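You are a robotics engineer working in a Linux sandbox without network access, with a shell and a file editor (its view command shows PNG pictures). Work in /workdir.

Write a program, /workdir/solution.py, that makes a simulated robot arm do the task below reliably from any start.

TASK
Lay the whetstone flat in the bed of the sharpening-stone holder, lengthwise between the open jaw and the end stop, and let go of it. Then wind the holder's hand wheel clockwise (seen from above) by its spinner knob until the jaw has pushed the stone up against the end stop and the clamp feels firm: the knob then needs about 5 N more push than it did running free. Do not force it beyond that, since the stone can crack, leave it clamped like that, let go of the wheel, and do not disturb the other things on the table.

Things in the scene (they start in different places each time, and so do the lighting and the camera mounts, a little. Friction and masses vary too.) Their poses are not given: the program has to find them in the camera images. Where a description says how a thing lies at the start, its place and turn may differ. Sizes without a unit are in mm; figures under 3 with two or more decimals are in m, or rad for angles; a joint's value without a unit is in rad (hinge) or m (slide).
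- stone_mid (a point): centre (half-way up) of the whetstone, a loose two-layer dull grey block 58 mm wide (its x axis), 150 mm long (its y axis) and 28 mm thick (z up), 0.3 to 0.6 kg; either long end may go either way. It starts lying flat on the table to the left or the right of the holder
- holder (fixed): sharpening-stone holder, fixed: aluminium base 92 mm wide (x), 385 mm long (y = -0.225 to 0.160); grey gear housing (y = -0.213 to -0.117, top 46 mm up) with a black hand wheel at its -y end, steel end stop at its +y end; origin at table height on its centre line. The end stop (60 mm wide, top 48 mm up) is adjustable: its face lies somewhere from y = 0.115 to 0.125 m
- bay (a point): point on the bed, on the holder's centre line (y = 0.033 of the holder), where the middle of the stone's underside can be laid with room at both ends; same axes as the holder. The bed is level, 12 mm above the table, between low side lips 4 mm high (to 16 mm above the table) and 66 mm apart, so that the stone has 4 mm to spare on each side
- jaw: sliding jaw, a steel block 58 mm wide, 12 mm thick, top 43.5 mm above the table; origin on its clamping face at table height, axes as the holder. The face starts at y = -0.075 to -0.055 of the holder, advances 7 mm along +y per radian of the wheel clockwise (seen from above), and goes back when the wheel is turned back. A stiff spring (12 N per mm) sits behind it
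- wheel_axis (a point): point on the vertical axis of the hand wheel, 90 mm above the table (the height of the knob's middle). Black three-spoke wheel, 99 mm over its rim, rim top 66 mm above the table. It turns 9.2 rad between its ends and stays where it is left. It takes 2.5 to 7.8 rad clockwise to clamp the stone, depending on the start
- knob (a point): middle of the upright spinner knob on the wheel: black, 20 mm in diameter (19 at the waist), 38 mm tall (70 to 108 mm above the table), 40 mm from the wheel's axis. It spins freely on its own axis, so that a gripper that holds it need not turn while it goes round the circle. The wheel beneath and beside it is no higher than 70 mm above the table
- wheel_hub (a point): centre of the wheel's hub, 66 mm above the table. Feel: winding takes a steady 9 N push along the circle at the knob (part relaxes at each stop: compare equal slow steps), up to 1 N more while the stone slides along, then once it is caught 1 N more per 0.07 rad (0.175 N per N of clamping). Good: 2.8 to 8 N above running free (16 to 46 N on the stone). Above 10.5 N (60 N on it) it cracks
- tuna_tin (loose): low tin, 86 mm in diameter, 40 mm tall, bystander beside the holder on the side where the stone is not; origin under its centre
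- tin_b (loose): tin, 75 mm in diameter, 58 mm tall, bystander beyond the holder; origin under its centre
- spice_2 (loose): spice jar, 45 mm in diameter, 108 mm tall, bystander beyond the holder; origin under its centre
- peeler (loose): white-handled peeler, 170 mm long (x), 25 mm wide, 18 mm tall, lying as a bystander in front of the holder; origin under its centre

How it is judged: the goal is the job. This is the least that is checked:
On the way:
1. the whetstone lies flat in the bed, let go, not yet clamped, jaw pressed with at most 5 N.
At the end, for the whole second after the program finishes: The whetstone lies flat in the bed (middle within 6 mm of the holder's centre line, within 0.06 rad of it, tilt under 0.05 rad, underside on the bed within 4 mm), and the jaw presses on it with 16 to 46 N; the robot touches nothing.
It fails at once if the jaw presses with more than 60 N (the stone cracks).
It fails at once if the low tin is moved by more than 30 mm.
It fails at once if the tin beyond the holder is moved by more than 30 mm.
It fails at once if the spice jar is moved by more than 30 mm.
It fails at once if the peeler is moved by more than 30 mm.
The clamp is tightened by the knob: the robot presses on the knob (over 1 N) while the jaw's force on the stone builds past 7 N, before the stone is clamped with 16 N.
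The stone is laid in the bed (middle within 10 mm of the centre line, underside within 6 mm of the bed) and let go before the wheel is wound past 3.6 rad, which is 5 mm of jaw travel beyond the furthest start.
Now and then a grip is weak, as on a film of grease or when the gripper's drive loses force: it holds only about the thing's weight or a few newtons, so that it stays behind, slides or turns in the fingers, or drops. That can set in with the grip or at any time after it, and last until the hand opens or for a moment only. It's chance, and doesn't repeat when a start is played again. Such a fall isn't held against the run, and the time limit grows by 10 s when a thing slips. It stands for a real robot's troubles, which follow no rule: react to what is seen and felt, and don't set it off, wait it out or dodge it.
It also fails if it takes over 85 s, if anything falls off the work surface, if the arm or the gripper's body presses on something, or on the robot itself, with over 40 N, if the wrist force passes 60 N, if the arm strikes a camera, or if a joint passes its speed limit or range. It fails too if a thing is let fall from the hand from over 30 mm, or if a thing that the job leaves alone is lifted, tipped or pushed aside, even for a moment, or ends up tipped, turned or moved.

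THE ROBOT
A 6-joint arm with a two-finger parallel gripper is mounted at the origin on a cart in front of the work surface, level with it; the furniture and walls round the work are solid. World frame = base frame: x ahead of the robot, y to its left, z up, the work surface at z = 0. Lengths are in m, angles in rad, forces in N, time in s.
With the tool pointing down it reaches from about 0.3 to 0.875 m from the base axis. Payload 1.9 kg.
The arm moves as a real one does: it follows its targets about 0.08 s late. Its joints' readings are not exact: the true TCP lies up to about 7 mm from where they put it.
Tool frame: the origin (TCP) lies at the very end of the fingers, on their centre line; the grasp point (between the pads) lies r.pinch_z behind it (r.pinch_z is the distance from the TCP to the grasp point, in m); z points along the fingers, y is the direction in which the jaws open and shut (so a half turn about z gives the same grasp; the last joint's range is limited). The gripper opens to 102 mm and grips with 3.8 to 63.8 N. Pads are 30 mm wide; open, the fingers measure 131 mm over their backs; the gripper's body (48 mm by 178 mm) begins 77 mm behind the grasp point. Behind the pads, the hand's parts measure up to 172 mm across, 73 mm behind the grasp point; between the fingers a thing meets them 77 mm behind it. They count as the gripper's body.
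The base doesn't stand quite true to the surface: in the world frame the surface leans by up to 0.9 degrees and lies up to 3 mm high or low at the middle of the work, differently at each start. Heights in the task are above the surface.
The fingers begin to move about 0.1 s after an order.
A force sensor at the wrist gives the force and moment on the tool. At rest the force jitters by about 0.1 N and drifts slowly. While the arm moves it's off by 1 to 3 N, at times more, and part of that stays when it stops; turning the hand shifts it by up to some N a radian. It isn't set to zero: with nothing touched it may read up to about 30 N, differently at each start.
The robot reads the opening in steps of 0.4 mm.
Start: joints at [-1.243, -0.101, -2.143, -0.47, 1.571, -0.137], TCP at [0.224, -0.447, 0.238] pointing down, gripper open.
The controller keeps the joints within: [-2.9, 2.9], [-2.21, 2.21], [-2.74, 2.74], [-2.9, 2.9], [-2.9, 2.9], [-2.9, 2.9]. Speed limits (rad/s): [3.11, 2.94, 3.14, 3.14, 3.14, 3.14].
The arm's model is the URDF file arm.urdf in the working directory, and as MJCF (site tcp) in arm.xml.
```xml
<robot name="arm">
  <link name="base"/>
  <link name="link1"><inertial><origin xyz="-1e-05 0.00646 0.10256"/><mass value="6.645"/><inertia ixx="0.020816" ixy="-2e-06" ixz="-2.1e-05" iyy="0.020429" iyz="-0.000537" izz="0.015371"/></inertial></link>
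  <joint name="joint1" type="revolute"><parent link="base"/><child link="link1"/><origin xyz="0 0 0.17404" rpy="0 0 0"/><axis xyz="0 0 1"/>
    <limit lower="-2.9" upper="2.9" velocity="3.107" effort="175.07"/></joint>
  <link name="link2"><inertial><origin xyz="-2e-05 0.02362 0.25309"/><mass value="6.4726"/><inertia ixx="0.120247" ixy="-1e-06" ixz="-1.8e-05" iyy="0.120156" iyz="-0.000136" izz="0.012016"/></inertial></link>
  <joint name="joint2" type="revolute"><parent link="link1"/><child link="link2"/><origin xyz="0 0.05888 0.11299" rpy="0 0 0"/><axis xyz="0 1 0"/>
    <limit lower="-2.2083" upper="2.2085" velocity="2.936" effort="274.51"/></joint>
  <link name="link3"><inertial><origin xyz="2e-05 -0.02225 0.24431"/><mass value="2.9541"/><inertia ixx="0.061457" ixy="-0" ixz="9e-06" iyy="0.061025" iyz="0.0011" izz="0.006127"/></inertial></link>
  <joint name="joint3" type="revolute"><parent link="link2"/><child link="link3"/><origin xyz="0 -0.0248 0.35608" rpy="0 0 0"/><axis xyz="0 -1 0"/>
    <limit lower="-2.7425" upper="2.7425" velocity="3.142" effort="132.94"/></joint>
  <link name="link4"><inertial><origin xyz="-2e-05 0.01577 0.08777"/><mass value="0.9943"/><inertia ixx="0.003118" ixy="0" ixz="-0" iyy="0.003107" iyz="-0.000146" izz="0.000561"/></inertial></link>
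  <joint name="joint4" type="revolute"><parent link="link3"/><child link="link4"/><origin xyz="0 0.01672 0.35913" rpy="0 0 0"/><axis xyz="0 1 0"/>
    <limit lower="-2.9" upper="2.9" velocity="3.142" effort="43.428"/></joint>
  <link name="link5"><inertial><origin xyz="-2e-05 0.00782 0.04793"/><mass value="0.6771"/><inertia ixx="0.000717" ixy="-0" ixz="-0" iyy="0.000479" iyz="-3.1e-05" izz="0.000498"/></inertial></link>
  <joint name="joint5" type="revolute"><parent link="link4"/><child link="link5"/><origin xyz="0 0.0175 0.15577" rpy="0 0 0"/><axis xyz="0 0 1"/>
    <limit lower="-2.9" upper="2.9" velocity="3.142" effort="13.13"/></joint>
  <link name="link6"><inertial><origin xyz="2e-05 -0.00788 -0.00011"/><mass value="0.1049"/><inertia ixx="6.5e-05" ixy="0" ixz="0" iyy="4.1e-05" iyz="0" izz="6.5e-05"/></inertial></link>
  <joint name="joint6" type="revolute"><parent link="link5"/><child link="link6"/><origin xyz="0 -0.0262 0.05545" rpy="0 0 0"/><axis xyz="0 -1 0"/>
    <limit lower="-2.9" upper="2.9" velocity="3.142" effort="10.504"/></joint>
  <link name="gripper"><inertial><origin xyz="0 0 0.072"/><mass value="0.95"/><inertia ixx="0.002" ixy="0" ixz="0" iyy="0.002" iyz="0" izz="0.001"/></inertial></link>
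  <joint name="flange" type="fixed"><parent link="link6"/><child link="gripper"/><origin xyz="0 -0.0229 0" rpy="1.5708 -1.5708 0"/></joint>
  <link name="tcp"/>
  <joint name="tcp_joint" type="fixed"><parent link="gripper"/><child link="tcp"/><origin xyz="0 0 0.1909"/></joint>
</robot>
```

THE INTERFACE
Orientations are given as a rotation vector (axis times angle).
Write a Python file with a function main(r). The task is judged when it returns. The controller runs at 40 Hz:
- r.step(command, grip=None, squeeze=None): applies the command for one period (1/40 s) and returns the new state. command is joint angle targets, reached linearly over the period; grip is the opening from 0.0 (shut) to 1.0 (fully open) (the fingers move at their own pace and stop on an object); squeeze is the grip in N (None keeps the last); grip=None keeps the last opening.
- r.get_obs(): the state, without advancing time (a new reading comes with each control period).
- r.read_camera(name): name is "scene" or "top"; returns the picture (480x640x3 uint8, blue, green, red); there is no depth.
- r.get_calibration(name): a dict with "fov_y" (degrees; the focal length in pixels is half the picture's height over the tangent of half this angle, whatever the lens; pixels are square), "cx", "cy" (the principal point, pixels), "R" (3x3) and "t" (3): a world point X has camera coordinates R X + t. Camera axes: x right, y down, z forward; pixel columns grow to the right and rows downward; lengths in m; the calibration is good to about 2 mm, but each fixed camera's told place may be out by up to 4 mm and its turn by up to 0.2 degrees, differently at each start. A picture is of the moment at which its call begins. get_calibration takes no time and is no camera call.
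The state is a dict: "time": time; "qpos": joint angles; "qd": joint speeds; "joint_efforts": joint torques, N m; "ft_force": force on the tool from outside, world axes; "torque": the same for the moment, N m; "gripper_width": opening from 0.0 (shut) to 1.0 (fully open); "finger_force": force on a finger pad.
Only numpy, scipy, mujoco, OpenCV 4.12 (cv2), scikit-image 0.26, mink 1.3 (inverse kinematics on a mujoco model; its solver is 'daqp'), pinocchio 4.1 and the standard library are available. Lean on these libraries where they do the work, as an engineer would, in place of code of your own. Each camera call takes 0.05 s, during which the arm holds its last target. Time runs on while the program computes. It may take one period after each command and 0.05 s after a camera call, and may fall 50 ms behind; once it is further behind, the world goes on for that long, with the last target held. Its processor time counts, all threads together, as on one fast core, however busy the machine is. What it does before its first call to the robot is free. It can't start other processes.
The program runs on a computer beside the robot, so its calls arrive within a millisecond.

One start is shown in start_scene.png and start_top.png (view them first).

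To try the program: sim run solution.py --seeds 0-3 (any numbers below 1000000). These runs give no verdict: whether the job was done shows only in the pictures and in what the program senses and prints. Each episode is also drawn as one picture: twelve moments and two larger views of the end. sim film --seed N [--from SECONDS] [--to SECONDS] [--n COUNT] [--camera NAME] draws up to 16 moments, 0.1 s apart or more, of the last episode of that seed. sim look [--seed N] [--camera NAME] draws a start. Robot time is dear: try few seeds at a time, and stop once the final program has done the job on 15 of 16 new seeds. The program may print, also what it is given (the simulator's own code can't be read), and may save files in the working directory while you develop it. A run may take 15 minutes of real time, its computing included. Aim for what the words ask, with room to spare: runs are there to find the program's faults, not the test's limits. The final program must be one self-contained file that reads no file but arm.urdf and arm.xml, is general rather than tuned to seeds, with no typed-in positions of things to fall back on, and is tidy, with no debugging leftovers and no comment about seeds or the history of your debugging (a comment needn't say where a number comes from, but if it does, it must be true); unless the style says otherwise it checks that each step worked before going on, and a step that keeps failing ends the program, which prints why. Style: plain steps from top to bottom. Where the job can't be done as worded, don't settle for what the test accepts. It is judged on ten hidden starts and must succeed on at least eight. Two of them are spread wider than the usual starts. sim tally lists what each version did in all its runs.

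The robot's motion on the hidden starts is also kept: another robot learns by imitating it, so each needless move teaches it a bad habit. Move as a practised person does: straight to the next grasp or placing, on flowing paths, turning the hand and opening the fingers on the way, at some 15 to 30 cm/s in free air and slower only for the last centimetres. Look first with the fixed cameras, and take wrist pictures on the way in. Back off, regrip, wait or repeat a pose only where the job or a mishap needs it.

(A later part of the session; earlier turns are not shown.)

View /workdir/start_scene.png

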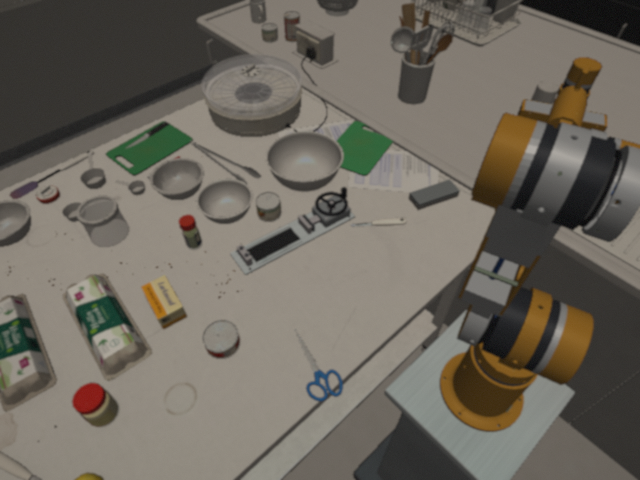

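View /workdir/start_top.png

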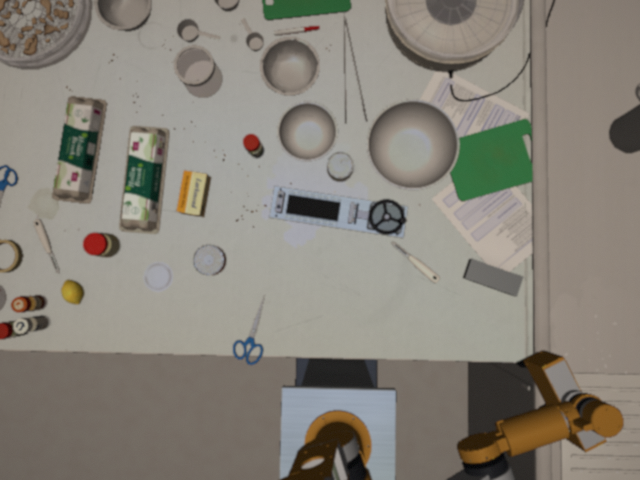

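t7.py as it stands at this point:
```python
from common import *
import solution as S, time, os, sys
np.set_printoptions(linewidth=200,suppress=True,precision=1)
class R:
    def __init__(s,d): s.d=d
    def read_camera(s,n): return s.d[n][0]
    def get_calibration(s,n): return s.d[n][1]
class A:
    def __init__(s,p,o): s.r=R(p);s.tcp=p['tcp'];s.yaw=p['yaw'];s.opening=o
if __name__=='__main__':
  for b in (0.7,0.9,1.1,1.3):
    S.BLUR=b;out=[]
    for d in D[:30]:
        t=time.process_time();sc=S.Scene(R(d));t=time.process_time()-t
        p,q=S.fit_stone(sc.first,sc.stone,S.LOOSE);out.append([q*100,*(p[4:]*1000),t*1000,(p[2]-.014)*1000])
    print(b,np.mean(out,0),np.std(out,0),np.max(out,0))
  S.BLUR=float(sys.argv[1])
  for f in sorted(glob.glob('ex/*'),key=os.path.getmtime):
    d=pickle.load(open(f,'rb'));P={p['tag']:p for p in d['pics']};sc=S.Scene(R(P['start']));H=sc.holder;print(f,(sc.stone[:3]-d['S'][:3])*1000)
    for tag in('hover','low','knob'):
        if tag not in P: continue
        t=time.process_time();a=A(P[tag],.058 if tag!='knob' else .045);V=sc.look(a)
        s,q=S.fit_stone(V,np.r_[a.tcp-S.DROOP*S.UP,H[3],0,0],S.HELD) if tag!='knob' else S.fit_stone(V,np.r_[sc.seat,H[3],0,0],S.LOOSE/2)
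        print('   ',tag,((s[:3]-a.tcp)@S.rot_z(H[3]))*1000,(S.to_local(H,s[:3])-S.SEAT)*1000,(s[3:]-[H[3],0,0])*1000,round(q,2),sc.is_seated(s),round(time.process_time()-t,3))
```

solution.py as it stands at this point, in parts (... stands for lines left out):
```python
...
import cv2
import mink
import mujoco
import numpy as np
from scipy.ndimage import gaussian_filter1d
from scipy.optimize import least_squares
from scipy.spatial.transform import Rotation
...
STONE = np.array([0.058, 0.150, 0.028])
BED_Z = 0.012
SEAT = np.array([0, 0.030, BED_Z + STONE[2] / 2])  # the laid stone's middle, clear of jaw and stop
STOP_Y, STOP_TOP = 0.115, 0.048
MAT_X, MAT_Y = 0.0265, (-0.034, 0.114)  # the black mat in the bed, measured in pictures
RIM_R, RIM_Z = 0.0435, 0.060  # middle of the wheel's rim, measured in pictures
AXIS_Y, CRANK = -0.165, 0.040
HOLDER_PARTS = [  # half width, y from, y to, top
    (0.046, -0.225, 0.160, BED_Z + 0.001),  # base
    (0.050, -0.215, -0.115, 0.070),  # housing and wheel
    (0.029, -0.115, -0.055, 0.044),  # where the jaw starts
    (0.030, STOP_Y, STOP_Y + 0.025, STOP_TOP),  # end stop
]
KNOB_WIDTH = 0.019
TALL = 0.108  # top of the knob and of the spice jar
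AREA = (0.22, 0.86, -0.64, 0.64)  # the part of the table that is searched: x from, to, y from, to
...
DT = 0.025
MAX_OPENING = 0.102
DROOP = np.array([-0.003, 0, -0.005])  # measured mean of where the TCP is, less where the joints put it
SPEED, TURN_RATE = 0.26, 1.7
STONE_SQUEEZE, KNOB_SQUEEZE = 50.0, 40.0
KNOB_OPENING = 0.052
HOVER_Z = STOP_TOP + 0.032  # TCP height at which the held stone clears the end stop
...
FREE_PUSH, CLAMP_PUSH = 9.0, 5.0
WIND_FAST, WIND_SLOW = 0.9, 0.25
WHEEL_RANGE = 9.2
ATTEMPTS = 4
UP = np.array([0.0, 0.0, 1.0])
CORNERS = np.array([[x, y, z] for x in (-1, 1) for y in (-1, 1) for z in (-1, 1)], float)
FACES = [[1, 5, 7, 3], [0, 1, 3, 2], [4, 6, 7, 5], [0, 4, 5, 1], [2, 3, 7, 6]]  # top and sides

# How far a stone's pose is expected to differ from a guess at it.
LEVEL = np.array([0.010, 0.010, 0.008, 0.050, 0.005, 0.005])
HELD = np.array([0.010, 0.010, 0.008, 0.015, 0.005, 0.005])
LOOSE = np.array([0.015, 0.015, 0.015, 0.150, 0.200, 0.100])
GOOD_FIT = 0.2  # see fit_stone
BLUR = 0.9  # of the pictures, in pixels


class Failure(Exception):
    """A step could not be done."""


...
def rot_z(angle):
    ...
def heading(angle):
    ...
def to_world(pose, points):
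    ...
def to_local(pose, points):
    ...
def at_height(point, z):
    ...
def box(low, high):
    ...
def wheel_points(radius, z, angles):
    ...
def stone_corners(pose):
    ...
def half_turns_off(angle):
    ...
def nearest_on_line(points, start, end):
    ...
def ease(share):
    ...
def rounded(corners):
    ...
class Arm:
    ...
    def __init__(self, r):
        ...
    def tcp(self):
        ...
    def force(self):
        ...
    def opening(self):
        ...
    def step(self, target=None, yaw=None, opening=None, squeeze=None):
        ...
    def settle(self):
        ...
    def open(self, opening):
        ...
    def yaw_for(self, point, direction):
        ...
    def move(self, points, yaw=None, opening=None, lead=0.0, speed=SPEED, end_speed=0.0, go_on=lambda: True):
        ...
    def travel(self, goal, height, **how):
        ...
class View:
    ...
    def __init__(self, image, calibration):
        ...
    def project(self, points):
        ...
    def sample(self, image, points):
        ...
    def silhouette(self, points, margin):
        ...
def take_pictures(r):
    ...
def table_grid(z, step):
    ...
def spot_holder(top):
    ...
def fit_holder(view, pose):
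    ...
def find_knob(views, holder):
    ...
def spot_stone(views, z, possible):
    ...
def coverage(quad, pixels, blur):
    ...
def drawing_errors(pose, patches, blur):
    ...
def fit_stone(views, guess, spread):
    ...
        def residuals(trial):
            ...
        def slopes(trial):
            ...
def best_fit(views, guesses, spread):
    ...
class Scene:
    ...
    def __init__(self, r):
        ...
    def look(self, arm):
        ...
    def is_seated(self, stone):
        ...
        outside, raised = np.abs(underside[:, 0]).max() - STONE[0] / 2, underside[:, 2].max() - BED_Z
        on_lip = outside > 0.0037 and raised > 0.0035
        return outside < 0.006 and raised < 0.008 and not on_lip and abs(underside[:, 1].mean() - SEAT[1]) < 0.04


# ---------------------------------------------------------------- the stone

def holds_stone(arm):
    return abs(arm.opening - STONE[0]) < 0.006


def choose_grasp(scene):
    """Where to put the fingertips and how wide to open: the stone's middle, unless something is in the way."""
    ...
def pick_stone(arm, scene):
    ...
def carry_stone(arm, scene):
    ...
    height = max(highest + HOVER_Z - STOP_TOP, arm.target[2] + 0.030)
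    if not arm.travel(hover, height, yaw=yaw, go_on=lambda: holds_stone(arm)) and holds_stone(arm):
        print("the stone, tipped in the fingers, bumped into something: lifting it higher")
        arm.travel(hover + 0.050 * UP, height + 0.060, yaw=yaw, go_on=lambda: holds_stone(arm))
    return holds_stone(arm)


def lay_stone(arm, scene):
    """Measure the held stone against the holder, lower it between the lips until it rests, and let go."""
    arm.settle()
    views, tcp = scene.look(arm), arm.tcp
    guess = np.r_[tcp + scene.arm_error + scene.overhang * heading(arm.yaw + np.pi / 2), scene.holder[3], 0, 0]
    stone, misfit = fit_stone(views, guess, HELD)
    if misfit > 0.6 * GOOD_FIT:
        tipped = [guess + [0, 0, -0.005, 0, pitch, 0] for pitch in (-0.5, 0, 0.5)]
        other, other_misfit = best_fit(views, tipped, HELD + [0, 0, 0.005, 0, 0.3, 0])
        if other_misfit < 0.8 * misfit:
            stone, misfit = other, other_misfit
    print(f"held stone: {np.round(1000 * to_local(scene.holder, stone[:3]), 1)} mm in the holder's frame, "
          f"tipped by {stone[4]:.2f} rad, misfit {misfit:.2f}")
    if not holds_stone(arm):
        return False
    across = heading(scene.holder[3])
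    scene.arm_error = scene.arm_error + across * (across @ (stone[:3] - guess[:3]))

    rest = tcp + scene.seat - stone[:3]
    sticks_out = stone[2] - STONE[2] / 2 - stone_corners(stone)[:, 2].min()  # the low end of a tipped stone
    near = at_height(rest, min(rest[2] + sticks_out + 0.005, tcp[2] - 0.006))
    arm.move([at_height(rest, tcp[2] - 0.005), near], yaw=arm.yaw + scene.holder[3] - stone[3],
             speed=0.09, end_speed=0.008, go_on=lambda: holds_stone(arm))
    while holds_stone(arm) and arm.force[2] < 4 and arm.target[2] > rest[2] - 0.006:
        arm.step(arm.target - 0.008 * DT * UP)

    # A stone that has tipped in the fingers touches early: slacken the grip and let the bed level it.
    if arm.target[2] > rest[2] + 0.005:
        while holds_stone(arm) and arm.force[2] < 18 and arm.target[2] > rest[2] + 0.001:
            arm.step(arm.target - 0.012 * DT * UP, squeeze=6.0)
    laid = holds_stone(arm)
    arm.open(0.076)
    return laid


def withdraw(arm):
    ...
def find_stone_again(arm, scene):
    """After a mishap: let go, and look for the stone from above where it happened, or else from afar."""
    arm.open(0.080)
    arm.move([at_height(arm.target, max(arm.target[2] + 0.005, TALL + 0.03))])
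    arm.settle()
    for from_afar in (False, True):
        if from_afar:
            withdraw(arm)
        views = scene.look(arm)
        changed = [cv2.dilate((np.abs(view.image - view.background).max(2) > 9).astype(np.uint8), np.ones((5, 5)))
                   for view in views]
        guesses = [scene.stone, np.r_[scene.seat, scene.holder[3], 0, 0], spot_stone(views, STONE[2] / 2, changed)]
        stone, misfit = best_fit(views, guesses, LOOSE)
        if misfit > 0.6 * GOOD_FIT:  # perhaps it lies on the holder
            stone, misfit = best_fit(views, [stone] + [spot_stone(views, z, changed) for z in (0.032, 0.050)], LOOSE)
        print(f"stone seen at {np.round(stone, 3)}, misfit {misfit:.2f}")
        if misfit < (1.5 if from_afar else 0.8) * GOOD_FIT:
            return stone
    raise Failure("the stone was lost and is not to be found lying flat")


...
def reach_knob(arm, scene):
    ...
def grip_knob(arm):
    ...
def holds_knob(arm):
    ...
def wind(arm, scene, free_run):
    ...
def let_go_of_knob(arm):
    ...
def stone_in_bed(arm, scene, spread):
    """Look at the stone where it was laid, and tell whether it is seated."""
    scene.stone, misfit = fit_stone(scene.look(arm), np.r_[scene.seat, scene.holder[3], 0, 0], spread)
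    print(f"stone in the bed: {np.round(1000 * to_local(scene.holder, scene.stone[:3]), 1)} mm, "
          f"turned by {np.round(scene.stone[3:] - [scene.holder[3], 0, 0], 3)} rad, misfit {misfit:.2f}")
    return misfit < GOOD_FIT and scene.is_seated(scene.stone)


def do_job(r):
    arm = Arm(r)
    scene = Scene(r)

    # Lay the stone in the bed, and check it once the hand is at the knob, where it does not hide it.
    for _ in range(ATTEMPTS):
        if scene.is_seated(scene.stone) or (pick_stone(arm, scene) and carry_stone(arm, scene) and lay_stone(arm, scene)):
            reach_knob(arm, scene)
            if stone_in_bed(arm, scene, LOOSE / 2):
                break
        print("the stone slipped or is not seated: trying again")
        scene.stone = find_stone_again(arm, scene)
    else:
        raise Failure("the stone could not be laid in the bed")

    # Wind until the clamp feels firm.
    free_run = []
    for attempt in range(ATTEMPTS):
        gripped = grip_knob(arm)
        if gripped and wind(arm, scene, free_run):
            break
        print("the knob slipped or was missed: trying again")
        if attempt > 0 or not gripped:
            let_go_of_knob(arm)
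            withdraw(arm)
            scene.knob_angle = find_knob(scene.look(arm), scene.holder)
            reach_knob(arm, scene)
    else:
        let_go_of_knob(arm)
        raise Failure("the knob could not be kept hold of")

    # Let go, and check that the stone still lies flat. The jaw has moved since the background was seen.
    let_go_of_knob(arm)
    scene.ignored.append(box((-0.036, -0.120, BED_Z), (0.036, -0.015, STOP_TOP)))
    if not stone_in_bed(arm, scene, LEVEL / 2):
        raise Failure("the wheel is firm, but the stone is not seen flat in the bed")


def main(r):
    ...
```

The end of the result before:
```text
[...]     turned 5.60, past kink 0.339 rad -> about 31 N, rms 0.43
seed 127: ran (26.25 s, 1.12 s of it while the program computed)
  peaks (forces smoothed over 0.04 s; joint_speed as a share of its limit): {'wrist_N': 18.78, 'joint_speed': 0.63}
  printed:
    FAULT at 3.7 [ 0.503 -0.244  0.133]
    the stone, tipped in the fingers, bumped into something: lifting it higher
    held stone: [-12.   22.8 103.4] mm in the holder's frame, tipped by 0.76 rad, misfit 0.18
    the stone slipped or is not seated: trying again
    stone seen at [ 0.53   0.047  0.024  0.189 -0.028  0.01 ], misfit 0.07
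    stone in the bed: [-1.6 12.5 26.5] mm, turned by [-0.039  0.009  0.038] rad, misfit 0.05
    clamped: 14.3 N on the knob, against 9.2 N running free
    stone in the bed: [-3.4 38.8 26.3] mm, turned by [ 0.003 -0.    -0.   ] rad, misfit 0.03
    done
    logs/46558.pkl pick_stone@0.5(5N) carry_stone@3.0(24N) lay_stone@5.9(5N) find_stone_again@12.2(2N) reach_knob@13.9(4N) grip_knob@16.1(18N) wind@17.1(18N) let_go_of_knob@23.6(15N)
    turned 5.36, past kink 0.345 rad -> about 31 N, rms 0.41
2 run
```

```bash
cd /workdir; cat > t9.py <<'E'
from t7 import *
for f in sorted(glob.glob('logs/*')):
    d=pickle.load(open(f,'rb'));P=d['pics'];L=d['log']
    pair=lambda k:{p[0]:(p[1],p[2]) for p in P[k:k+2]}
    sc=S.Scene(R(pair(0)));H=sc.holder
    for k in range(2,len(P),2):
        l=L[P[k][3]-1]
        if l['tag']!='lay_stone':continue
        a=A(dict(pair(k),tcp=l['tcp'],yaw=l['yaw']),.058);V=sc.look(a);g=np.r_[a.tcp+S.DROOP,H[3],0,0]
        o=[]
        for sp in (S.HELD,S.HELD+[0,0,0,0,.1,.1]):
            s,q=S.fit_stone(V,g,sp);o.append((S.to_local(H,s[:3])*1000,s[4:]*1000,round(float(q),3)))
        print(f[5:10],round(l['gripper_width']*102,1),*o[0],'|',*o[1])
E
OMP_NUM_THREADS=1 python3 t9.py
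```

```text
00700 57.8 [-1.7 26.6 73.6] [-1.3  0.1] 0.056 | [-1.7 26.5 74. ] [-16.5   3.1] 0.054
05205 57.8 [-1.1 27.9 75.6] [-2.2  0.8] 0.068 | [-1.  27.9 75.4] [-26.   18.1] 0.064
13330 59.3 [ 1.6 30.6 72.1] [3.4 3.1] 0.088 | [-0.  31.  75.2] [-21.8 200.7] 0.062
14209 57.8 [-3.2 29.9 77.6] [-1.5  0.3] 0.066 | [-2.7 29.3 80.2] [-66.2  21.5] 0.057
14453 57.8 [-2.4 28.  75.6] [-2.2 -0.7] 0.097 | [-2.2 27.3 80.4] [-106.   -21.2] 0.082
14839 57.8 [-5.6 26.4 73.7] [-2.4  0.4] 0.066 | [-5.6 26.3 73.9] [-37.5  19.3] 0.063
16312 57.8 [ 0.7 31.2 74.5] [-0.6  0.7] 0.063 | [ 0.6 31.1 75.2] [-21.2  27.5] 0.06
19651 57.8 [-4.7 27.5 77.3] [-2.2 -0.1] 0.067 | [-4.8 27.3 77.2] [-27.6  -3.4] 0.064
21919 57.8 [-2.3 28.8 78.1] [-0.8  0.6] 0.06 | [-2.2 28.6 79.5] [-43.   23.2] 0.051
23684 57.8 [ 1.3 31.8 74.9] [-1.1  0.4] 0.053 | [ 1.3 31.7 74.8] [-9.9  9.1] 0.052
27011 57.1 [ -1.4  16.6 128.6] [1.5 2.1] 0.245 | [-1.1  4.1 83.6] [545.7  40.3] 0.133
28692 57.8 [-3.7 37.3 73.8] [-1.3 -0.2] 0.051 | [-3.8 37.  75.8] [-36.2  -2.6] 0.047
31604 57.8 [-0.5 29.2 73.2] [-0.3  2.5] 0.163 | [-0.5 29.  74. ] [-21.   -7.8] 0.162
32768 57.8 [-5.4 24.2 75.1] [-6.9  0.1] 0.065 | [-5.3 24.2 76.9] [-54.4  10.6] 0.057
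33851 58.6 [-6.1 31.  75.7] [-3.  -0.6] 0.08 | [-6.2 30.5 76.1] [-52.7 -45.9] 0.068
34726 57.8 [-2.8 28.7 73.6] [-1.9 -1.3] 0.087 | [-2.7 28.6 74.5] [-17.2 -44.9] 0.082
38432 58.6 [-2.4 31.2 75.5] [-1.5 -1.3] 0.128 | [-1.5 31.  73.7] [  -9.2 -181.1] 0.069
40297 57.8 [-2.8 28.1 76. ] [-2.9  0.3] 0.052 | [-2.9 28.  78.3] [-43.7  14.6] 0.046
41029 57.8 [-1.8 28.4 76.2] [-2.6 -0. ] 0.071 | [-2.  28.1 76.7] [-43.6  12.2] 0.062
46410 57.8 [-2.4 29.6 77.1] [-2.   0.1] 0.071 | [-2.4 28.8 81.2] [-76.    9.2] 0.059
46558 58.2 [-15.9  36.7 167.9] [1.6 2. ] 0.496 | [-12.5  37.  139.9] [280.4 -92.8] 0.477
50712 57.8 [-4.6 27.3 76.6] [-1.8  1.1] 0.057 | [-4.6 26.8 79.2] [-53.3  21.2] 0.049
51876 57.8 [-6.1 23.9 75.6] [-3.   0.3] 0.063 | [-6.1 23.7 75.8] [-30.    8.3] 0.058
59755 57.8 [ 4.2 30.  74.8] [-0.8  0.1] 0.049 | [ 4.1 29.9 76. ] [-22.2   2.7] 0.048
61017 57.8 [-3.5 29.5 75.5] [-0.7  0.4] 0.06 | [-3.7 29.4 76.9] [-27.4  19.5] 0.059
71459 57.8 [-0.3 32.6 76.4] [-0.9 -0.1] 0.059 | [-0.3 32.4 77.8] [-31.3   0.1] 0.057
72514 57.8 [-3.1 29.4 75.4] [-1.1  0.2] 0.088 | [-3.4 29.  78.1] [-66.7  51.3] 0.079
```

```bash
cd /workdir; python3 - <<'E'
s=open('solution.py').read()
def rep(a,b):
    global s
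    assert a in s,a
    s=s.replace(a,b)
a=s.index("def lay_stone");b=s.index("    sticks_out =")
s=s[:a]+'''def measure_held_stone(arm, scene):
    """Pose of the stone in the hand. It is taken as level unless it is clearly seen tipped."""
    views = scene.look(arm)
    guess = np.r_[arm.tcp + scene.arm_error + scene.overhang * heading(arm.yaw + np.pi / 2), scene.holder[3], 0, 0]
    stone, misfit = fit_stone(views, guess, HELD)
    pitches = (0,) if misfit < 0.6 * GOOD_FIT else (-0.5, 0, 0.5)
    tipped, tipped_misfit = best_fit(views, [guess + [0, 0, 0, 0, pitch, 0] for pitch in pitches], TIPPED)
    if tipped_misfit < 0.8 * misfit and (abs(tipped[4]) > 0.16 or abs(tipped[5]) > 0.1):
        stone, misfit = tipped, tipped_misfit
    report("in the hand", scene, stone, misfit)

    # The pads centre the stone between them, so across the holder this also shows the arm's error.
    if misfit < GOOD_FIT:
        across = heading(scene.holder[3])
        scene.arm_error = scene.arm_error + across * (across @ (stone[:3] - guess[:3]))
    return stone


def lay_stone(arm, scene):
    """Line the held stone up with the bed, lower it between the lips until it rests, and let go."""
    arm.settle()
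    stone, tcp = measure_held_stone(arm, scene), arm.tcp
    if not holds_stone(arm):
        return False

    rest = tcp + scene.seat - stone[:3] + STONE[2] / 2 * np.sin(stone[5]) * heading(stone[3])  # a roll shifts its foot
'''+s[b:]
rep('''LOOSE = np''','''TIPPED = np.array([0.010, 0.010, 0.012, 0.015, 0.200, 0.100])
LOOSE = np''')
rep('''def holds_stone(arm):''','''def report(where, scene, stone, misfit):
    place = np.round(1000 * to_local(scene.holder, stone[:3]), 1)
    turn = np.round([half_turns_off(stone[3] - scene.holder[3]), *stone[4:]], 2)
    print(f"stone {where}: at {place} mm and {turn} rad from the holder, misfit {misfit:.2f}")


def holds_stone(arm):''')
rep('''        print(f"stone seen at {np.round(stone, 3)}, misfit {misfit:.2f}")''','''        report("seen again", scene, stone, misfit)''')
a=s.index('    print(f"stone in the bed');b=s.index("    return misfit < GOOD_FIT and scene.is")
s=s[:a]+'    report("in the bed", scene, scene.stone, misfit)\n'+s[b:]
rep('''        if scene.is_seated(scene.stone) or (pick_stone(arm, scene) and carry_stone(arm, scene) and lay_stone(arm, scene)):
''','''        laid = scene.is_seated(scene.stone)  # it may have slipped into place
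        if laid or (pick_stone(arm, scene) and carry_stone(arm, scene) and lay_stone(arm, scene)):
''')
rep("BLUR = 0.9  # of the pictures, in pixels","BLUR = 0.9  # of the pictures, in pixels")
open('solution.py','w').write(s)
E
awk 'length>120{print FILENAME": "FNR}' solution.py; sed -n '1,60p;335,700p' solution.py
```

```text
solution.py: 445
"""Lay the whetstone in its holder and clamp it with the hand wheel.

The fixed cameras find the holder, the knob and the stone. The held stone is measured against the
holder just above the bed, which cancels the errors of the arm and the cameras. The clamp is set by feel.

Poses are arrays: the holder's is (x, y, z, yaw), the stone's is (x, y, z, yaw, pitch, roll) of its middle.
"""
import cv2
import mink
import mujoco
import numpy as np
from scipy.ndimage import gaussian_filter1d
from scipy.optimize import least_squares
from scipy.spatial.transform import Rotation

cv2.setNumThreads(1)

# The things (m). Places on the holder are in the holder's frame.
STONE = np.array([0.058, 0.150, 0.028])
BED_Z = 0.012
SEAT = np.array([0, 0.030, BED_Z + STONE[2] / 2])  # the laid stone's middle, clear of jaw and stop
STOP_Y, STOP_TOP = 0.115, 0.048
MAT_X, MAT_Y = 0.0265, (-0.034, 0.114)  # the black mat in the bed, measured in pictures
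RIM_R, RIM_Z = 0.0435, 0.060  # middle of the wheel's rim, measured in pictures
AXIS_Y, CRANK = -0.165, 0.040
HOLDER_PARTS = [  # half width, y from, y to, top
    (0.046, -0.225, 0.160, BED_Z + 0.001),  # base
    (0.050, -0.215, -0.115, 0.070),  # housing and wheel
    (0.029, -0.115, -0.055, 0.044),  # where the jaw starts
    (0.030, STOP_Y, STOP_Y + 0.025, STOP_TOP),  # end stop
]
KNOB_WIDTH = 0.019
TALL = 0.108  # top of the knob and of the spice jar
AREA = (0.22, 0.86, -0.64, 0.64)  # the part of the table that is searched: x from, to, y from, to

# The robot.
DT = 0.025
MAX_OPENING = 0.102
DROOP = np.array([-0.003, 0, -0.005])  # measured mean of where the TCP is, less where the joints put it
SPEED, TURN_RATE = 0.26, 1.7
STONE_SQUEEZE, KNOB_SQUEEZE = 50.0, 40.0
KNOB_OPENING = 0.052
HOVER_Z = STOP_TOP + 0.032  # TCP height at which the held stone clears the end stop

# Winding: pushes in N along the knob's circle, speeds in rad/s.
FREE_PUSH, CLAMP_PUSH = 9.0, 5.0
WIND_FAST, WIND_SLOW = 0.9, 0.25
WHEEL_RANGE = 9.2

ATTEMPTS = 4
UP = np.array([0.0, 0.0, 1.0])
CORNERS = np.array([[x, y, z] for x in (-1, 1) for y in (-1, 1) for z in (-1, 1)], float)
FACES = [[1, 5, 7, 3], [0, 1, 3, 2], [4, 6, 7, 5], [0, 4, 5, 1], [2, 3, 7, 6]]  # top and sides

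# How far a stone's pose is expected to differ from a guess at it.
LEVEL = np.array([0.010, 0.010, 0.008, 0.050, 0.005, 0.005])
HELD = np.array([0.010, 0.010, 0.008, 0.015, 0.005, 0.005])
TIPPED = np.array([0.010, 0.010, 0.012, 0.015, 0.200, 0.100])
LOOSE = np.array([0.015, 0.015, 0.015, 0.150, 0.200, 0.100])
GOOD_FIT = 0.2  # see fit_stone
        scale = xx + yy + 4
        coloured = np.ptp(plan, axis=2) > 0.3 * plan.max(2)
        maps.append([allowed * (xx - yy) / scale, allowed * 2 * xy / scale,
                     np.max([(xx + yy) / scale, coloured, 1 - allowed], axis=0)])
    edge_cos, edge_sin, not_plain = np.mean(maps, axis=0, dtype=np.float32)

    window = np.dstack([*np.meshgrid(*2 * [np.arange(-23, 24) * step]), np.zeros((47, 47))])
    best_score, best = -np.inf, None
    for yaw in np.arange(0, np.pi, np.pi / 40):
        x, y, _ = np.moveaxis(np.abs(window @ rot_z(yaw)) - STONE / 2, 2, 0)
        sides, ends = np.exp(-(x / 0.004) ** 2) * (y < 0), np.exp(-(y / 0.004) ** 2) * (x < 0)
        inside = (x < -0.009) & (y < -0.009)
        lengthwise = cv2.addWeighted(edge_cos, np.cos(2 * yaw), edge_sin, np.sin(2 * yaw), 0)
        score = (cv2.filter2D(lengthwise, -1, 0.6 * sides / sides.sum() - 0.4 * ends / ends.sum())
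                 - cv2.filter2D(not_plain, -1, inside / inside.sum()))
        if score.max() > best_score:
            best_score = score.max()
            best = np.r_[points[np.unravel_index(score.argmax(), score.shape)][:2], z, yaw, 0, 0]
    return best


def coverage(quad, pixels, blur):
    """The share of each blurred pixel that a quadrilateral covers."""
    edges = quad[[1, 2, 3, 0]] - quad
    normals = edges[:, ::-1] * [1, -1] / np.linalg.norm(edges, axis=1, keepdims=True)
    depth = normals.astype(np.float32) @ pixels - (normals * quad).sum(1, keepdims=True).astype(np.float32)
    inside = np.tanh(depth * np.float32(0.85 / blur)) / 2
    return np.maximum(inside[0] + inside[2], 0) * np.maximum(inside[1] + inside[3], 0)


def drawing_errors(pose, patches, blur):
    """What is left of the pictures after drawing the stone over the background, each face in its best colour."""
    corners = stone_corners(pose)
    errors = []
    for view, pixels, seen, behind in patches:
        flat = view.project(corners)
        facing = [flat[face] for face in FACES if cv2.contourArea(flat[face].astype(np.float32), True) < -1]
        cover = np.array([coverage(quad, pixels, blur) for quad in facing])
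        rest = seen - behind * (1 - cover.sum(0))[:, None]
        colours = np.linalg.solve(cover @ cover.T + 0.3 * np.eye(len(facing)), cover @ rest + 0.3 * 60)
        errors.append((rest - cover.T @ colours).ravel())
    return np.concatenate(errors)


def fit_stone(views, guess, spread):
    """Fit the stone to both pictures, blurred at first and then sharp. Returns its pose and the misfit:
    the share of the difference from the background that the stone does not explain."""
    change = np.zeros(6)
    for softening, margin, stride in ((2.0, 8, 3), (0.3, 3, 1)):
        patches = []
        for view in views:
            rows, cols = np.nonzero(view.silhouette(stone_corners(guess + change * spread), margin) > view.hidden)
            if len(rows) > 100:
                rows, cols = rows[::stride], cols[::stride]
                seen, behind = (cv2.GaussianBlur(image, (0, 0), softening)[rows, cols]
                                for image in (view.image, view.background))
                patches.append((view, np.array([cols, rows], np.float32), seen, behind))
        if not patches:
            return guess, np.inf
        blur = np.hypot(BLUR, softening)

        def residuals(trial):
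            errors = drawing_errors(guess + trial * spread, patches, blur)
            return np.r_[errors / np.sqrt(64 + 8 * np.abs(errors)), 4 * trial]

        def slopes(trial):
            here = residuals(trial)
            return np.array([(residuals(trial + nudge) - here) / 0.02 for nudge in 0.02 * np.eye(6)]).T

        change = least_squares(residuals, change, slopes, method="lm", ftol=2e-3, max_nfev=14).x
    pose = guess + change * spread
    difference = np.concatenate([(seen - behind).ravel() for _, _, seen, behind in patches])
    return pose, np.abs(drawing_errors(pose, patches, blur)).sum() / np.abs(difference).sum()


def best_fit(views, guesses, spread):
    return min((fit_stone(views, guess, spread) for guess in guesses), key=lambda fit: fit[1])


class Scene:
    """What is known of the table, from a first look with the arm out of the way."""

    def __init__(self, r):
        self.first = views = take_pictures(r)

        # The cameras disagree by some mm: take the mean, and shift both so that they agree on the bed.
        rough = spot_holder(views[0])
        seen = [fit_holder(view, rough) for view in views]
        seats = [to_world(pose, SEAT) for pose in seen]
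        self.seat, yaw = np.mean(seats, axis=0), seen[0][3]
        self.holder = np.r_[self.seat - rot_z(yaw) @ SEAT, yaw]
        for view, seat in zip(views, seats):
            view.t += view.R @ (seat - self.seat)
        self.knob_angle = find_knob(views, self.holder)

        base = to_world(self.holder, box((-0.046, -0.225, 0), (0.046, 0.160, BED_Z)))
        rough = spot_stone(views, STONE[2] / 2, [1 - view.silhouette(base, 0) for view in views])
        for view in views:
            patch = view.silhouette(stone_corners(rough), 4)
            view.background = cv2.inpaint(view.image.astype(np.uint8), patch, 3, cv2.INPAINT_TELEA).astype(np.float32)
        self.stone, misfit = fit_stone(views, rough, LEVEL)
        if misfit > 2 * GOOD_FIT:
            raise Failure("the stone is not to be seen")
        self.stone[2] = (self.stone[2] + rough[2]) / 2  # the seen and the nominal height are about equally good

        # Points on top of the things to keep clear of: the holder, its knob, and jars, known by their red caps.
        points = table_grid(TALL, 0.006)
        _, green, red = cv2.split(views[0].sample(views[0].image, points))
        parts = [[x, y, top] for half, start, end, top in HOLDER_PARTS
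                 for x in np.linspace(-half, half, 12) for y in np.arange(start, end + 0.001, 0.005)]
        knob = [wheel_points(CRANK, TALL, self.knob_angle) + 0.010 * heading(angle) for angle in np.arange(8) * np.pi / 4]
        self.obstacles = np.vstack([to_world(self.holder, parts + knob), points[red > 1.6 * green]])

        self.ignored = [box((-0.030, STOP_Y, BED_Z), (0.030, STOP_Y + 0.025, STOP_TOP))]  # the stop hides the stone
        self.arm_error = DROOP  # where the cameras see the TCP, less where the joints put it
        self.overhang = 0.0  # of the held stone's middle, along the pads

    def look(self, arm):
        """New pictures, with the first ones as their background and with what may hide the stone masked."""
        hand = np.r_[arm.tcp + self.arm_error, arm.yaw]
        backs = arm.opening / 2 + 0.018
        solids = [to_world(hand, box((-backs, -0.015, 0), (backs, 0.015, 0.085))),
                  to_world(hand, box((-0.089, -0.024, 0.085), (0.089, 0.024, 0.160))),
                  to_world(hand, box((-0.024, -0.024, 0.160), (0.024, 0.024, 0.240)))]
        views = take_pictures(arm.r)
        for view, first in zip(views, self.first):
            exposure = np.median(view.image[::8, ::8] / (first.image[::8, ::8] + 0.01), axis=(0, 1))
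            view.t, view.background = first.t, first.background * exposure
            orange = view.image[..., 2] > 1.7 * view.image[..., 0] + 5
            view.hidden = cv2.dilate(orange.astype(np.uint8), np.ones((5, 5)))
            for solid in self.ignored:
                view.hidden |= view.silhouette(to_world(self.holder, solid), 0)
            for solid in solids:
                view.hidden |= view.silhouette(solid, 3)
        return views

    def is_seated(self, stone):
        """Whether the stone lies flat in the bed, and not on a lip, the jaw or the stop."""
        underside = to_local(self.holder, stone_corners(stone))[::2]
        outside, raised = np.abs(underside[:, 0]).max() - STONE[0] / 2, underside[:, 2].max() - BED_Z
        on_lip = outside > 0.0037 and raised > 0.0035
        return outside < 0.006 and raised < 0.008 and not on_lip and abs(underside[:, 1].mean() - SEAT[1]) < 0.04


# ---------------------------------------------------------------- the stone

def report(where, scene, stone, misfit):
    place = np.round(1000 * to_local(scene.holder, stone[:3]), 1)
    turn = np.round([half_turns_off(stone[3] - scene.holder[3]), *stone[4:]], 2)
    print(f"stone {where}: at {place} mm and {turn} rad from the holder, misfit {misfit:.2f}")


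def holds_stone(arm):
    return abs(arm.opening - STONE[0]) < 0.006


def choose_grasp(scene):
    """Where to put the fingertips and how wide to open: the stone's middle, unless something is in the way."""
    lengthwise = Rotation.from_euler("ZXY", scene.stone[3:]).apply([0, 1, 0])
    for shift in (0, 0.015, -0.015, 0.030, -0.030, 0.045, -0.045, 0.055, -0.055, 0.064, -0.064):
        for opening, lift in ((0.088, 0), (0.076, 0), (0.076, 0.005)):
            grasp = scene.stone[:3] + shift * lengthwise + lift * UP
            x, y, z = to_local(np.r_[grasp, scene.stone[3]], scene.obstacles).T
            at_fingers = (np.abs(np.abs(x) - opening / 2 - 0.007) < 0.013) & (np.abs(y) < 0.021) & (z > -0.003)
            at_body = (np.abs(x) < 0.095) & (np.abs(y) < 0.030) & (z > 0.080)
            if not (at_fingers | at_body).any():
                return grasp, opening
    raise Failure("there is no room for the fingers round the stone")


def pick_stone(arm, scene):
    """Grip the stone across its width, by its upper half."""
    grasp, opening = choose_grasp(scene)
    yaw = arm.yaw_for(grasp, scene.stone[3])
    scene.overhang = (scene.stone[:3] - grasp) @ heading(yaw + np.pi / 2)
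    if not arm.travel(grasp - scene.arm_error, TALL + 0.025, yaw=yaw, opening=opening):
        return False
    for _ in range(30):
        arm.step(opening=0.0, squeeze=STONE_SQUEEZE)
        if arm.obs["finger_force"] > 0.8 * STONE_SQUEEZE:
            break
    return holds_stone(arm)


def carry_stone(arm, scene):
    """Bring the stone above the bed, no higher than the things on the way need."""
    yaw = arm.yaw_for(scene.seat, scene.holder[3])
    hover = at_height(scene.seat - scene.arm_error - scene.overhang * heading(yaw + np.pi / 2), HOVER_Z)
    gaps = np.linalg.norm((scene.obstacles - nearest_on_line(scene.obstacles, arm.target, hover))[:, :2], axis=1)
    highest = scene.obstacles[gaps < 0.105 + abs(scene.overhang), 2].max(initial=STOP_TOP)
    height = max(highest + HOVER_Z - STOP_TOP, arm.target[2] + 0.030)
    if not arm.travel(hover, height, yaw=yaw, go_on=lambda: holds_stone(arm)) and holds_stone(arm):
        print("the stone, tipped in the fingers, bumped into something: lifting it higher")
        arm.travel(hover + 0.050 * UP, height + 0.060, yaw=yaw, go_on=lambda: holds_stone(arm))
    return holds_stone(arm)


def measure_held_stone(arm, scene):
    """Pose of the stone in the hand. It is taken as level unless it is clearly seen tipped."""
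    views = scene.look(arm)
    guess = np.r_[arm.tcp + scene.arm_error + scene.overhang * heading(arm.yaw + np.pi / 2), scene.holder[3], 0, 0]
    stone, misfit = fit_stone(views, guess, HELD)
    pitches = (0,) if misfit < 0.6 * GOOD_FIT else (-0.5, 0, 0.5)
    tipped, tipped_misfit = best_fit(views, [guess + [0, 0, 0, 0, pitch, 0] for pitch in pitches], TIPPED)
    if tipped_misfit < 0.8 * misfit and (abs(tipped[4]) > 0.16 or abs(tipped[5]) > 0.1):
        stone, misfit = tipped, tipped_misfit
    report("in the hand", scene, stone, misfit)

    # The pads centre the stone between them, so across the holder this also shows the arm's error.
    if misfit < GOOD_FIT:
        across = heading(scene.holder[3])
        scene.arm_error = scene.arm_error + across * (across @ (stone[:3] - guess[:3]))
    return stone


def lay_stone(arm, scene):
    """Line the held stone up with the bed, lower it between the lips until it rests, and let go."""
    arm.settle()
    stone, tcp = measure_held_stone(arm, scene), arm.tcp
    if not holds_stone(arm):
        return False

    rest = tcp + scene.seat - stone[:3] + STONE[2] / 2 * np.sin(stone[5]) * heading(stone[3])  # a roll shifts its foot
    sticks_out = stone[2] - STONE[2] / 2 - stone_corners(stone)[:, 2].min()  # the low end of a tipped stone
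    near = at_height(rest, min(rest[2] + sticks_out + 0.005, tcp[2] - 0.006))
    arm.move([at_height(rest, tcp[2] - 0.005), near], yaw=arm.yaw + scene.holder[3] - stone[3],
             speed=0.09, end_speed=0.008, go_on=lambda: holds_stone(arm))
    while holds_stone(arm) and arm.force[2] < 4 and arm.target[2] > rest[2] - 0.006:
        arm.step(arm.target - 0.008 * DT * UP)

    # A stone that has tipped in the fingers touches early: slacken the grip and let the bed level it.
    if arm.target[2] > rest[2] + 0.005:
        while holds_stone(arm) and arm.force[2] < 18 and arm.target[2] > rest[2] + 0.001:
            arm.step(arm.target - 0.012 * DT * UP, squeeze=6.0)
    laid = holds_stone(arm)
    arm.open(0.076)
    return laid


def withdraw(arm):
    """Take the arm out of the cameras' way."""
    if not arm.travel(arm.home, TALL + 0.05, yaw=arm.yaw_for(arm.home, arm.yaw)):
        raise Failure("the arm bumped into something")
    arm.settle()


def find_stone_again(arm, scene):
    """After a mishap: let go, and look for the stone from above where it happened, or else from afar."""
    arm.open(0.080)
    arm.move([at_height(arm.target, max(arm.target[2] + 0.005, TALL + 0.03))])
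    arm.settle()
    for from_afar in (False, True):
        if from_afar:
            withdraw(arm)
        views = scene.look(arm)
        changed = [cv2.dilate((np.abs(view.image - view.background).max(2) > 9).astype(np.uint8), np.ones((5, 5)))
                   for view in views]
        guesses = [scene.stone, np.r_[scene.seat, scene.holder[3], 0, 0], spot_stone(views, STONE[2] / 2, changed)]
        stone, misfit = best_fit(views, guesses, LOOSE)
        if misfit > 0.6 * GOOD_FIT:  # perhaps it lies on the holder
            stone, misfit = best_fit(views, [stone] + [spot_stone(views, z, changed) for z in (0.032, 0.050)], LOOSE)
        report("seen again", scene, stone, misfit)
        if misfit < (1.5 if from_afar else 0.8) * GOOD_FIT:
            return stone
    raise Failure("the stone was lost and is not to be found lying flat")


# ---------------------------------------------------------------- the wheel

def reach_knob(arm, scene):
    """Set the open fingers round the knob. The jaws lie along the holder: the arm gives most in that
    direction, and the fingers stay away from the things behind the wheel."""
    knob = to_world(scene.holder, wheel_points(CRANK, 0.082, scene.knob_angle)) - scene.arm_error
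    if not arm.travel(knob, TALL + 0.030, yaw=arm.yaw_for(knob, scene.holder[3] + np.pi / 2), opening=KNOB_OPENING):
        raise Failure("the hand bumped into something on its way to the knob")
    arm.settle()


def grip_knob(arm):
    """Close gently, giving way to the finger that touches first, and then squeeze."""
    jaws = heading(arm.yaw)
    order, squeeze = arm.opening, 8.0
    for _ in range(120):
        order = max(order - 0.055 * DT, 0.0)
        if arm.opening < KNOB_WIDTH + 0.0015:
            squeeze += 4.0
        arm.step(arm.target + 0.0012 * DT * jaws * (jaws @ arm.force), opening=order, squeeze=squeeze)
        if squeeze >= KNOB_SQUEEZE:
            arm.step(opening=0.0)
            return holds_knob(arm)
    return False


def holds_knob(arm):
    return abs(arm.opening - KNOB_WIDTH) < 0.003


def wind(arm, scene, free_run):
    """Lead the knob clockwise, giving way across its circle, until it takes CLAMP_PUSH more than running
    free. Returns False if the knob slipped, with the hand back where the knob stayed. The pushes felt while
    running free are added to free_run."""
    angle = scene.holder[3] + scene.knob_angle
    centre = arm.target - CRANK * heading(angle)
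    last_firm, pushes, pulls, rate = arm.tcp, [], [], 0.0
    while True:
        angle -= rate * DT
        arm.step(centre + CRANK * heading(angle))
        tcp, force = arm.tcp, arm.force
        bearing = np.arctan2(*(tcp - centre)[1::-1])
        outward = heading(bearing)
        pushes.append(force @ heading(bearing + np.pi / 2))
        pulls.append(force @ outward)
        centre = centre + DT * (0.0005 * pulls[-1] * outward + 0.0002 * force[2] * UP)

        free = np.median(free_run) if len(free_run) > 30 else FREE_PUSH
        extra = np.mean(pushes[-4:]) - free
        sideways = abs(np.mean(pulls[-8:]))
        if extra > -2 and sideways < 9 and holds_knob(arm):
            last_firm, scene.knob_angle = tcp, bearing - scene.holder[3]

        # A knob that slides in the pads takes too little push, or wedges and pulls across the circle.
        sliding = len(pushes) > 24 and (extra < -3.5 or sideways > 15)
        if sliding or not holds_knob(arm) or np.linalg.norm(force) > 35:
            arm.open(0.045)
            arm.move([last_firm], speed=0.05)
            arm.settle()
            return False
        if extra > CLAMP_PUSH:
            print(f"clamped: {free + extra:.1f} N on the knob, against {free:.1f} N running free")
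            return True
        if rate == WIND_FAST:
            free_run.append(pushes[-1])
        if len(free_run) * WIND_FAST * DT > WHEEL_RANGE or len(pushes) * DT > 20:
            raise Failure("the wheel turns on without getting firm")
        wanted = np.interp(extra, [1.8, 3.3], [WIND_FAST, WIND_SLOW])
        rate = min(wanted, rate + 2.5 * DT)


def let_go_of_knob(arm):
    arm.open(0.040)
    arm.move([at_height(arm.target, TALL + 0.05)])
    arm.settle()


# ---------------------------------------------------------------- the job

def stone_in_bed(arm, scene, spread):
    """Look at the stone where it was laid, and tell whether it is seated."""
    scene.stone, misfit = fit_stone(scene.look(arm), np.r_[scene.seat, scene.holder[3], 0, 0], spread)
    report("in the bed", scene, scene.stone, misfit)
    return misfit < GOOD_FIT and scene.is_seated(scene.stone)


def do_job(r):
    arm = Arm(r)
    scene = Scene(r)

    # Lay the stone in the bed, and check it once the hand is at the knob, where it does not hide it.
    for _ in range(ATTEMPTS):
        laid = scene.is_seated(scene.stone)  # it may have slipped into place
        if laid or (pick_stone(arm, scene) and carry_stone(arm, scene) and lay_stone(arm, scene)):
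            reach_knob(arm, scene)
            if stone_in_bed(arm, scene, LOOSE / 2):
                break
        print("the stone slipped or is not seated: trying again")
        scene.stone = find_stone_again(arm, scene)
```

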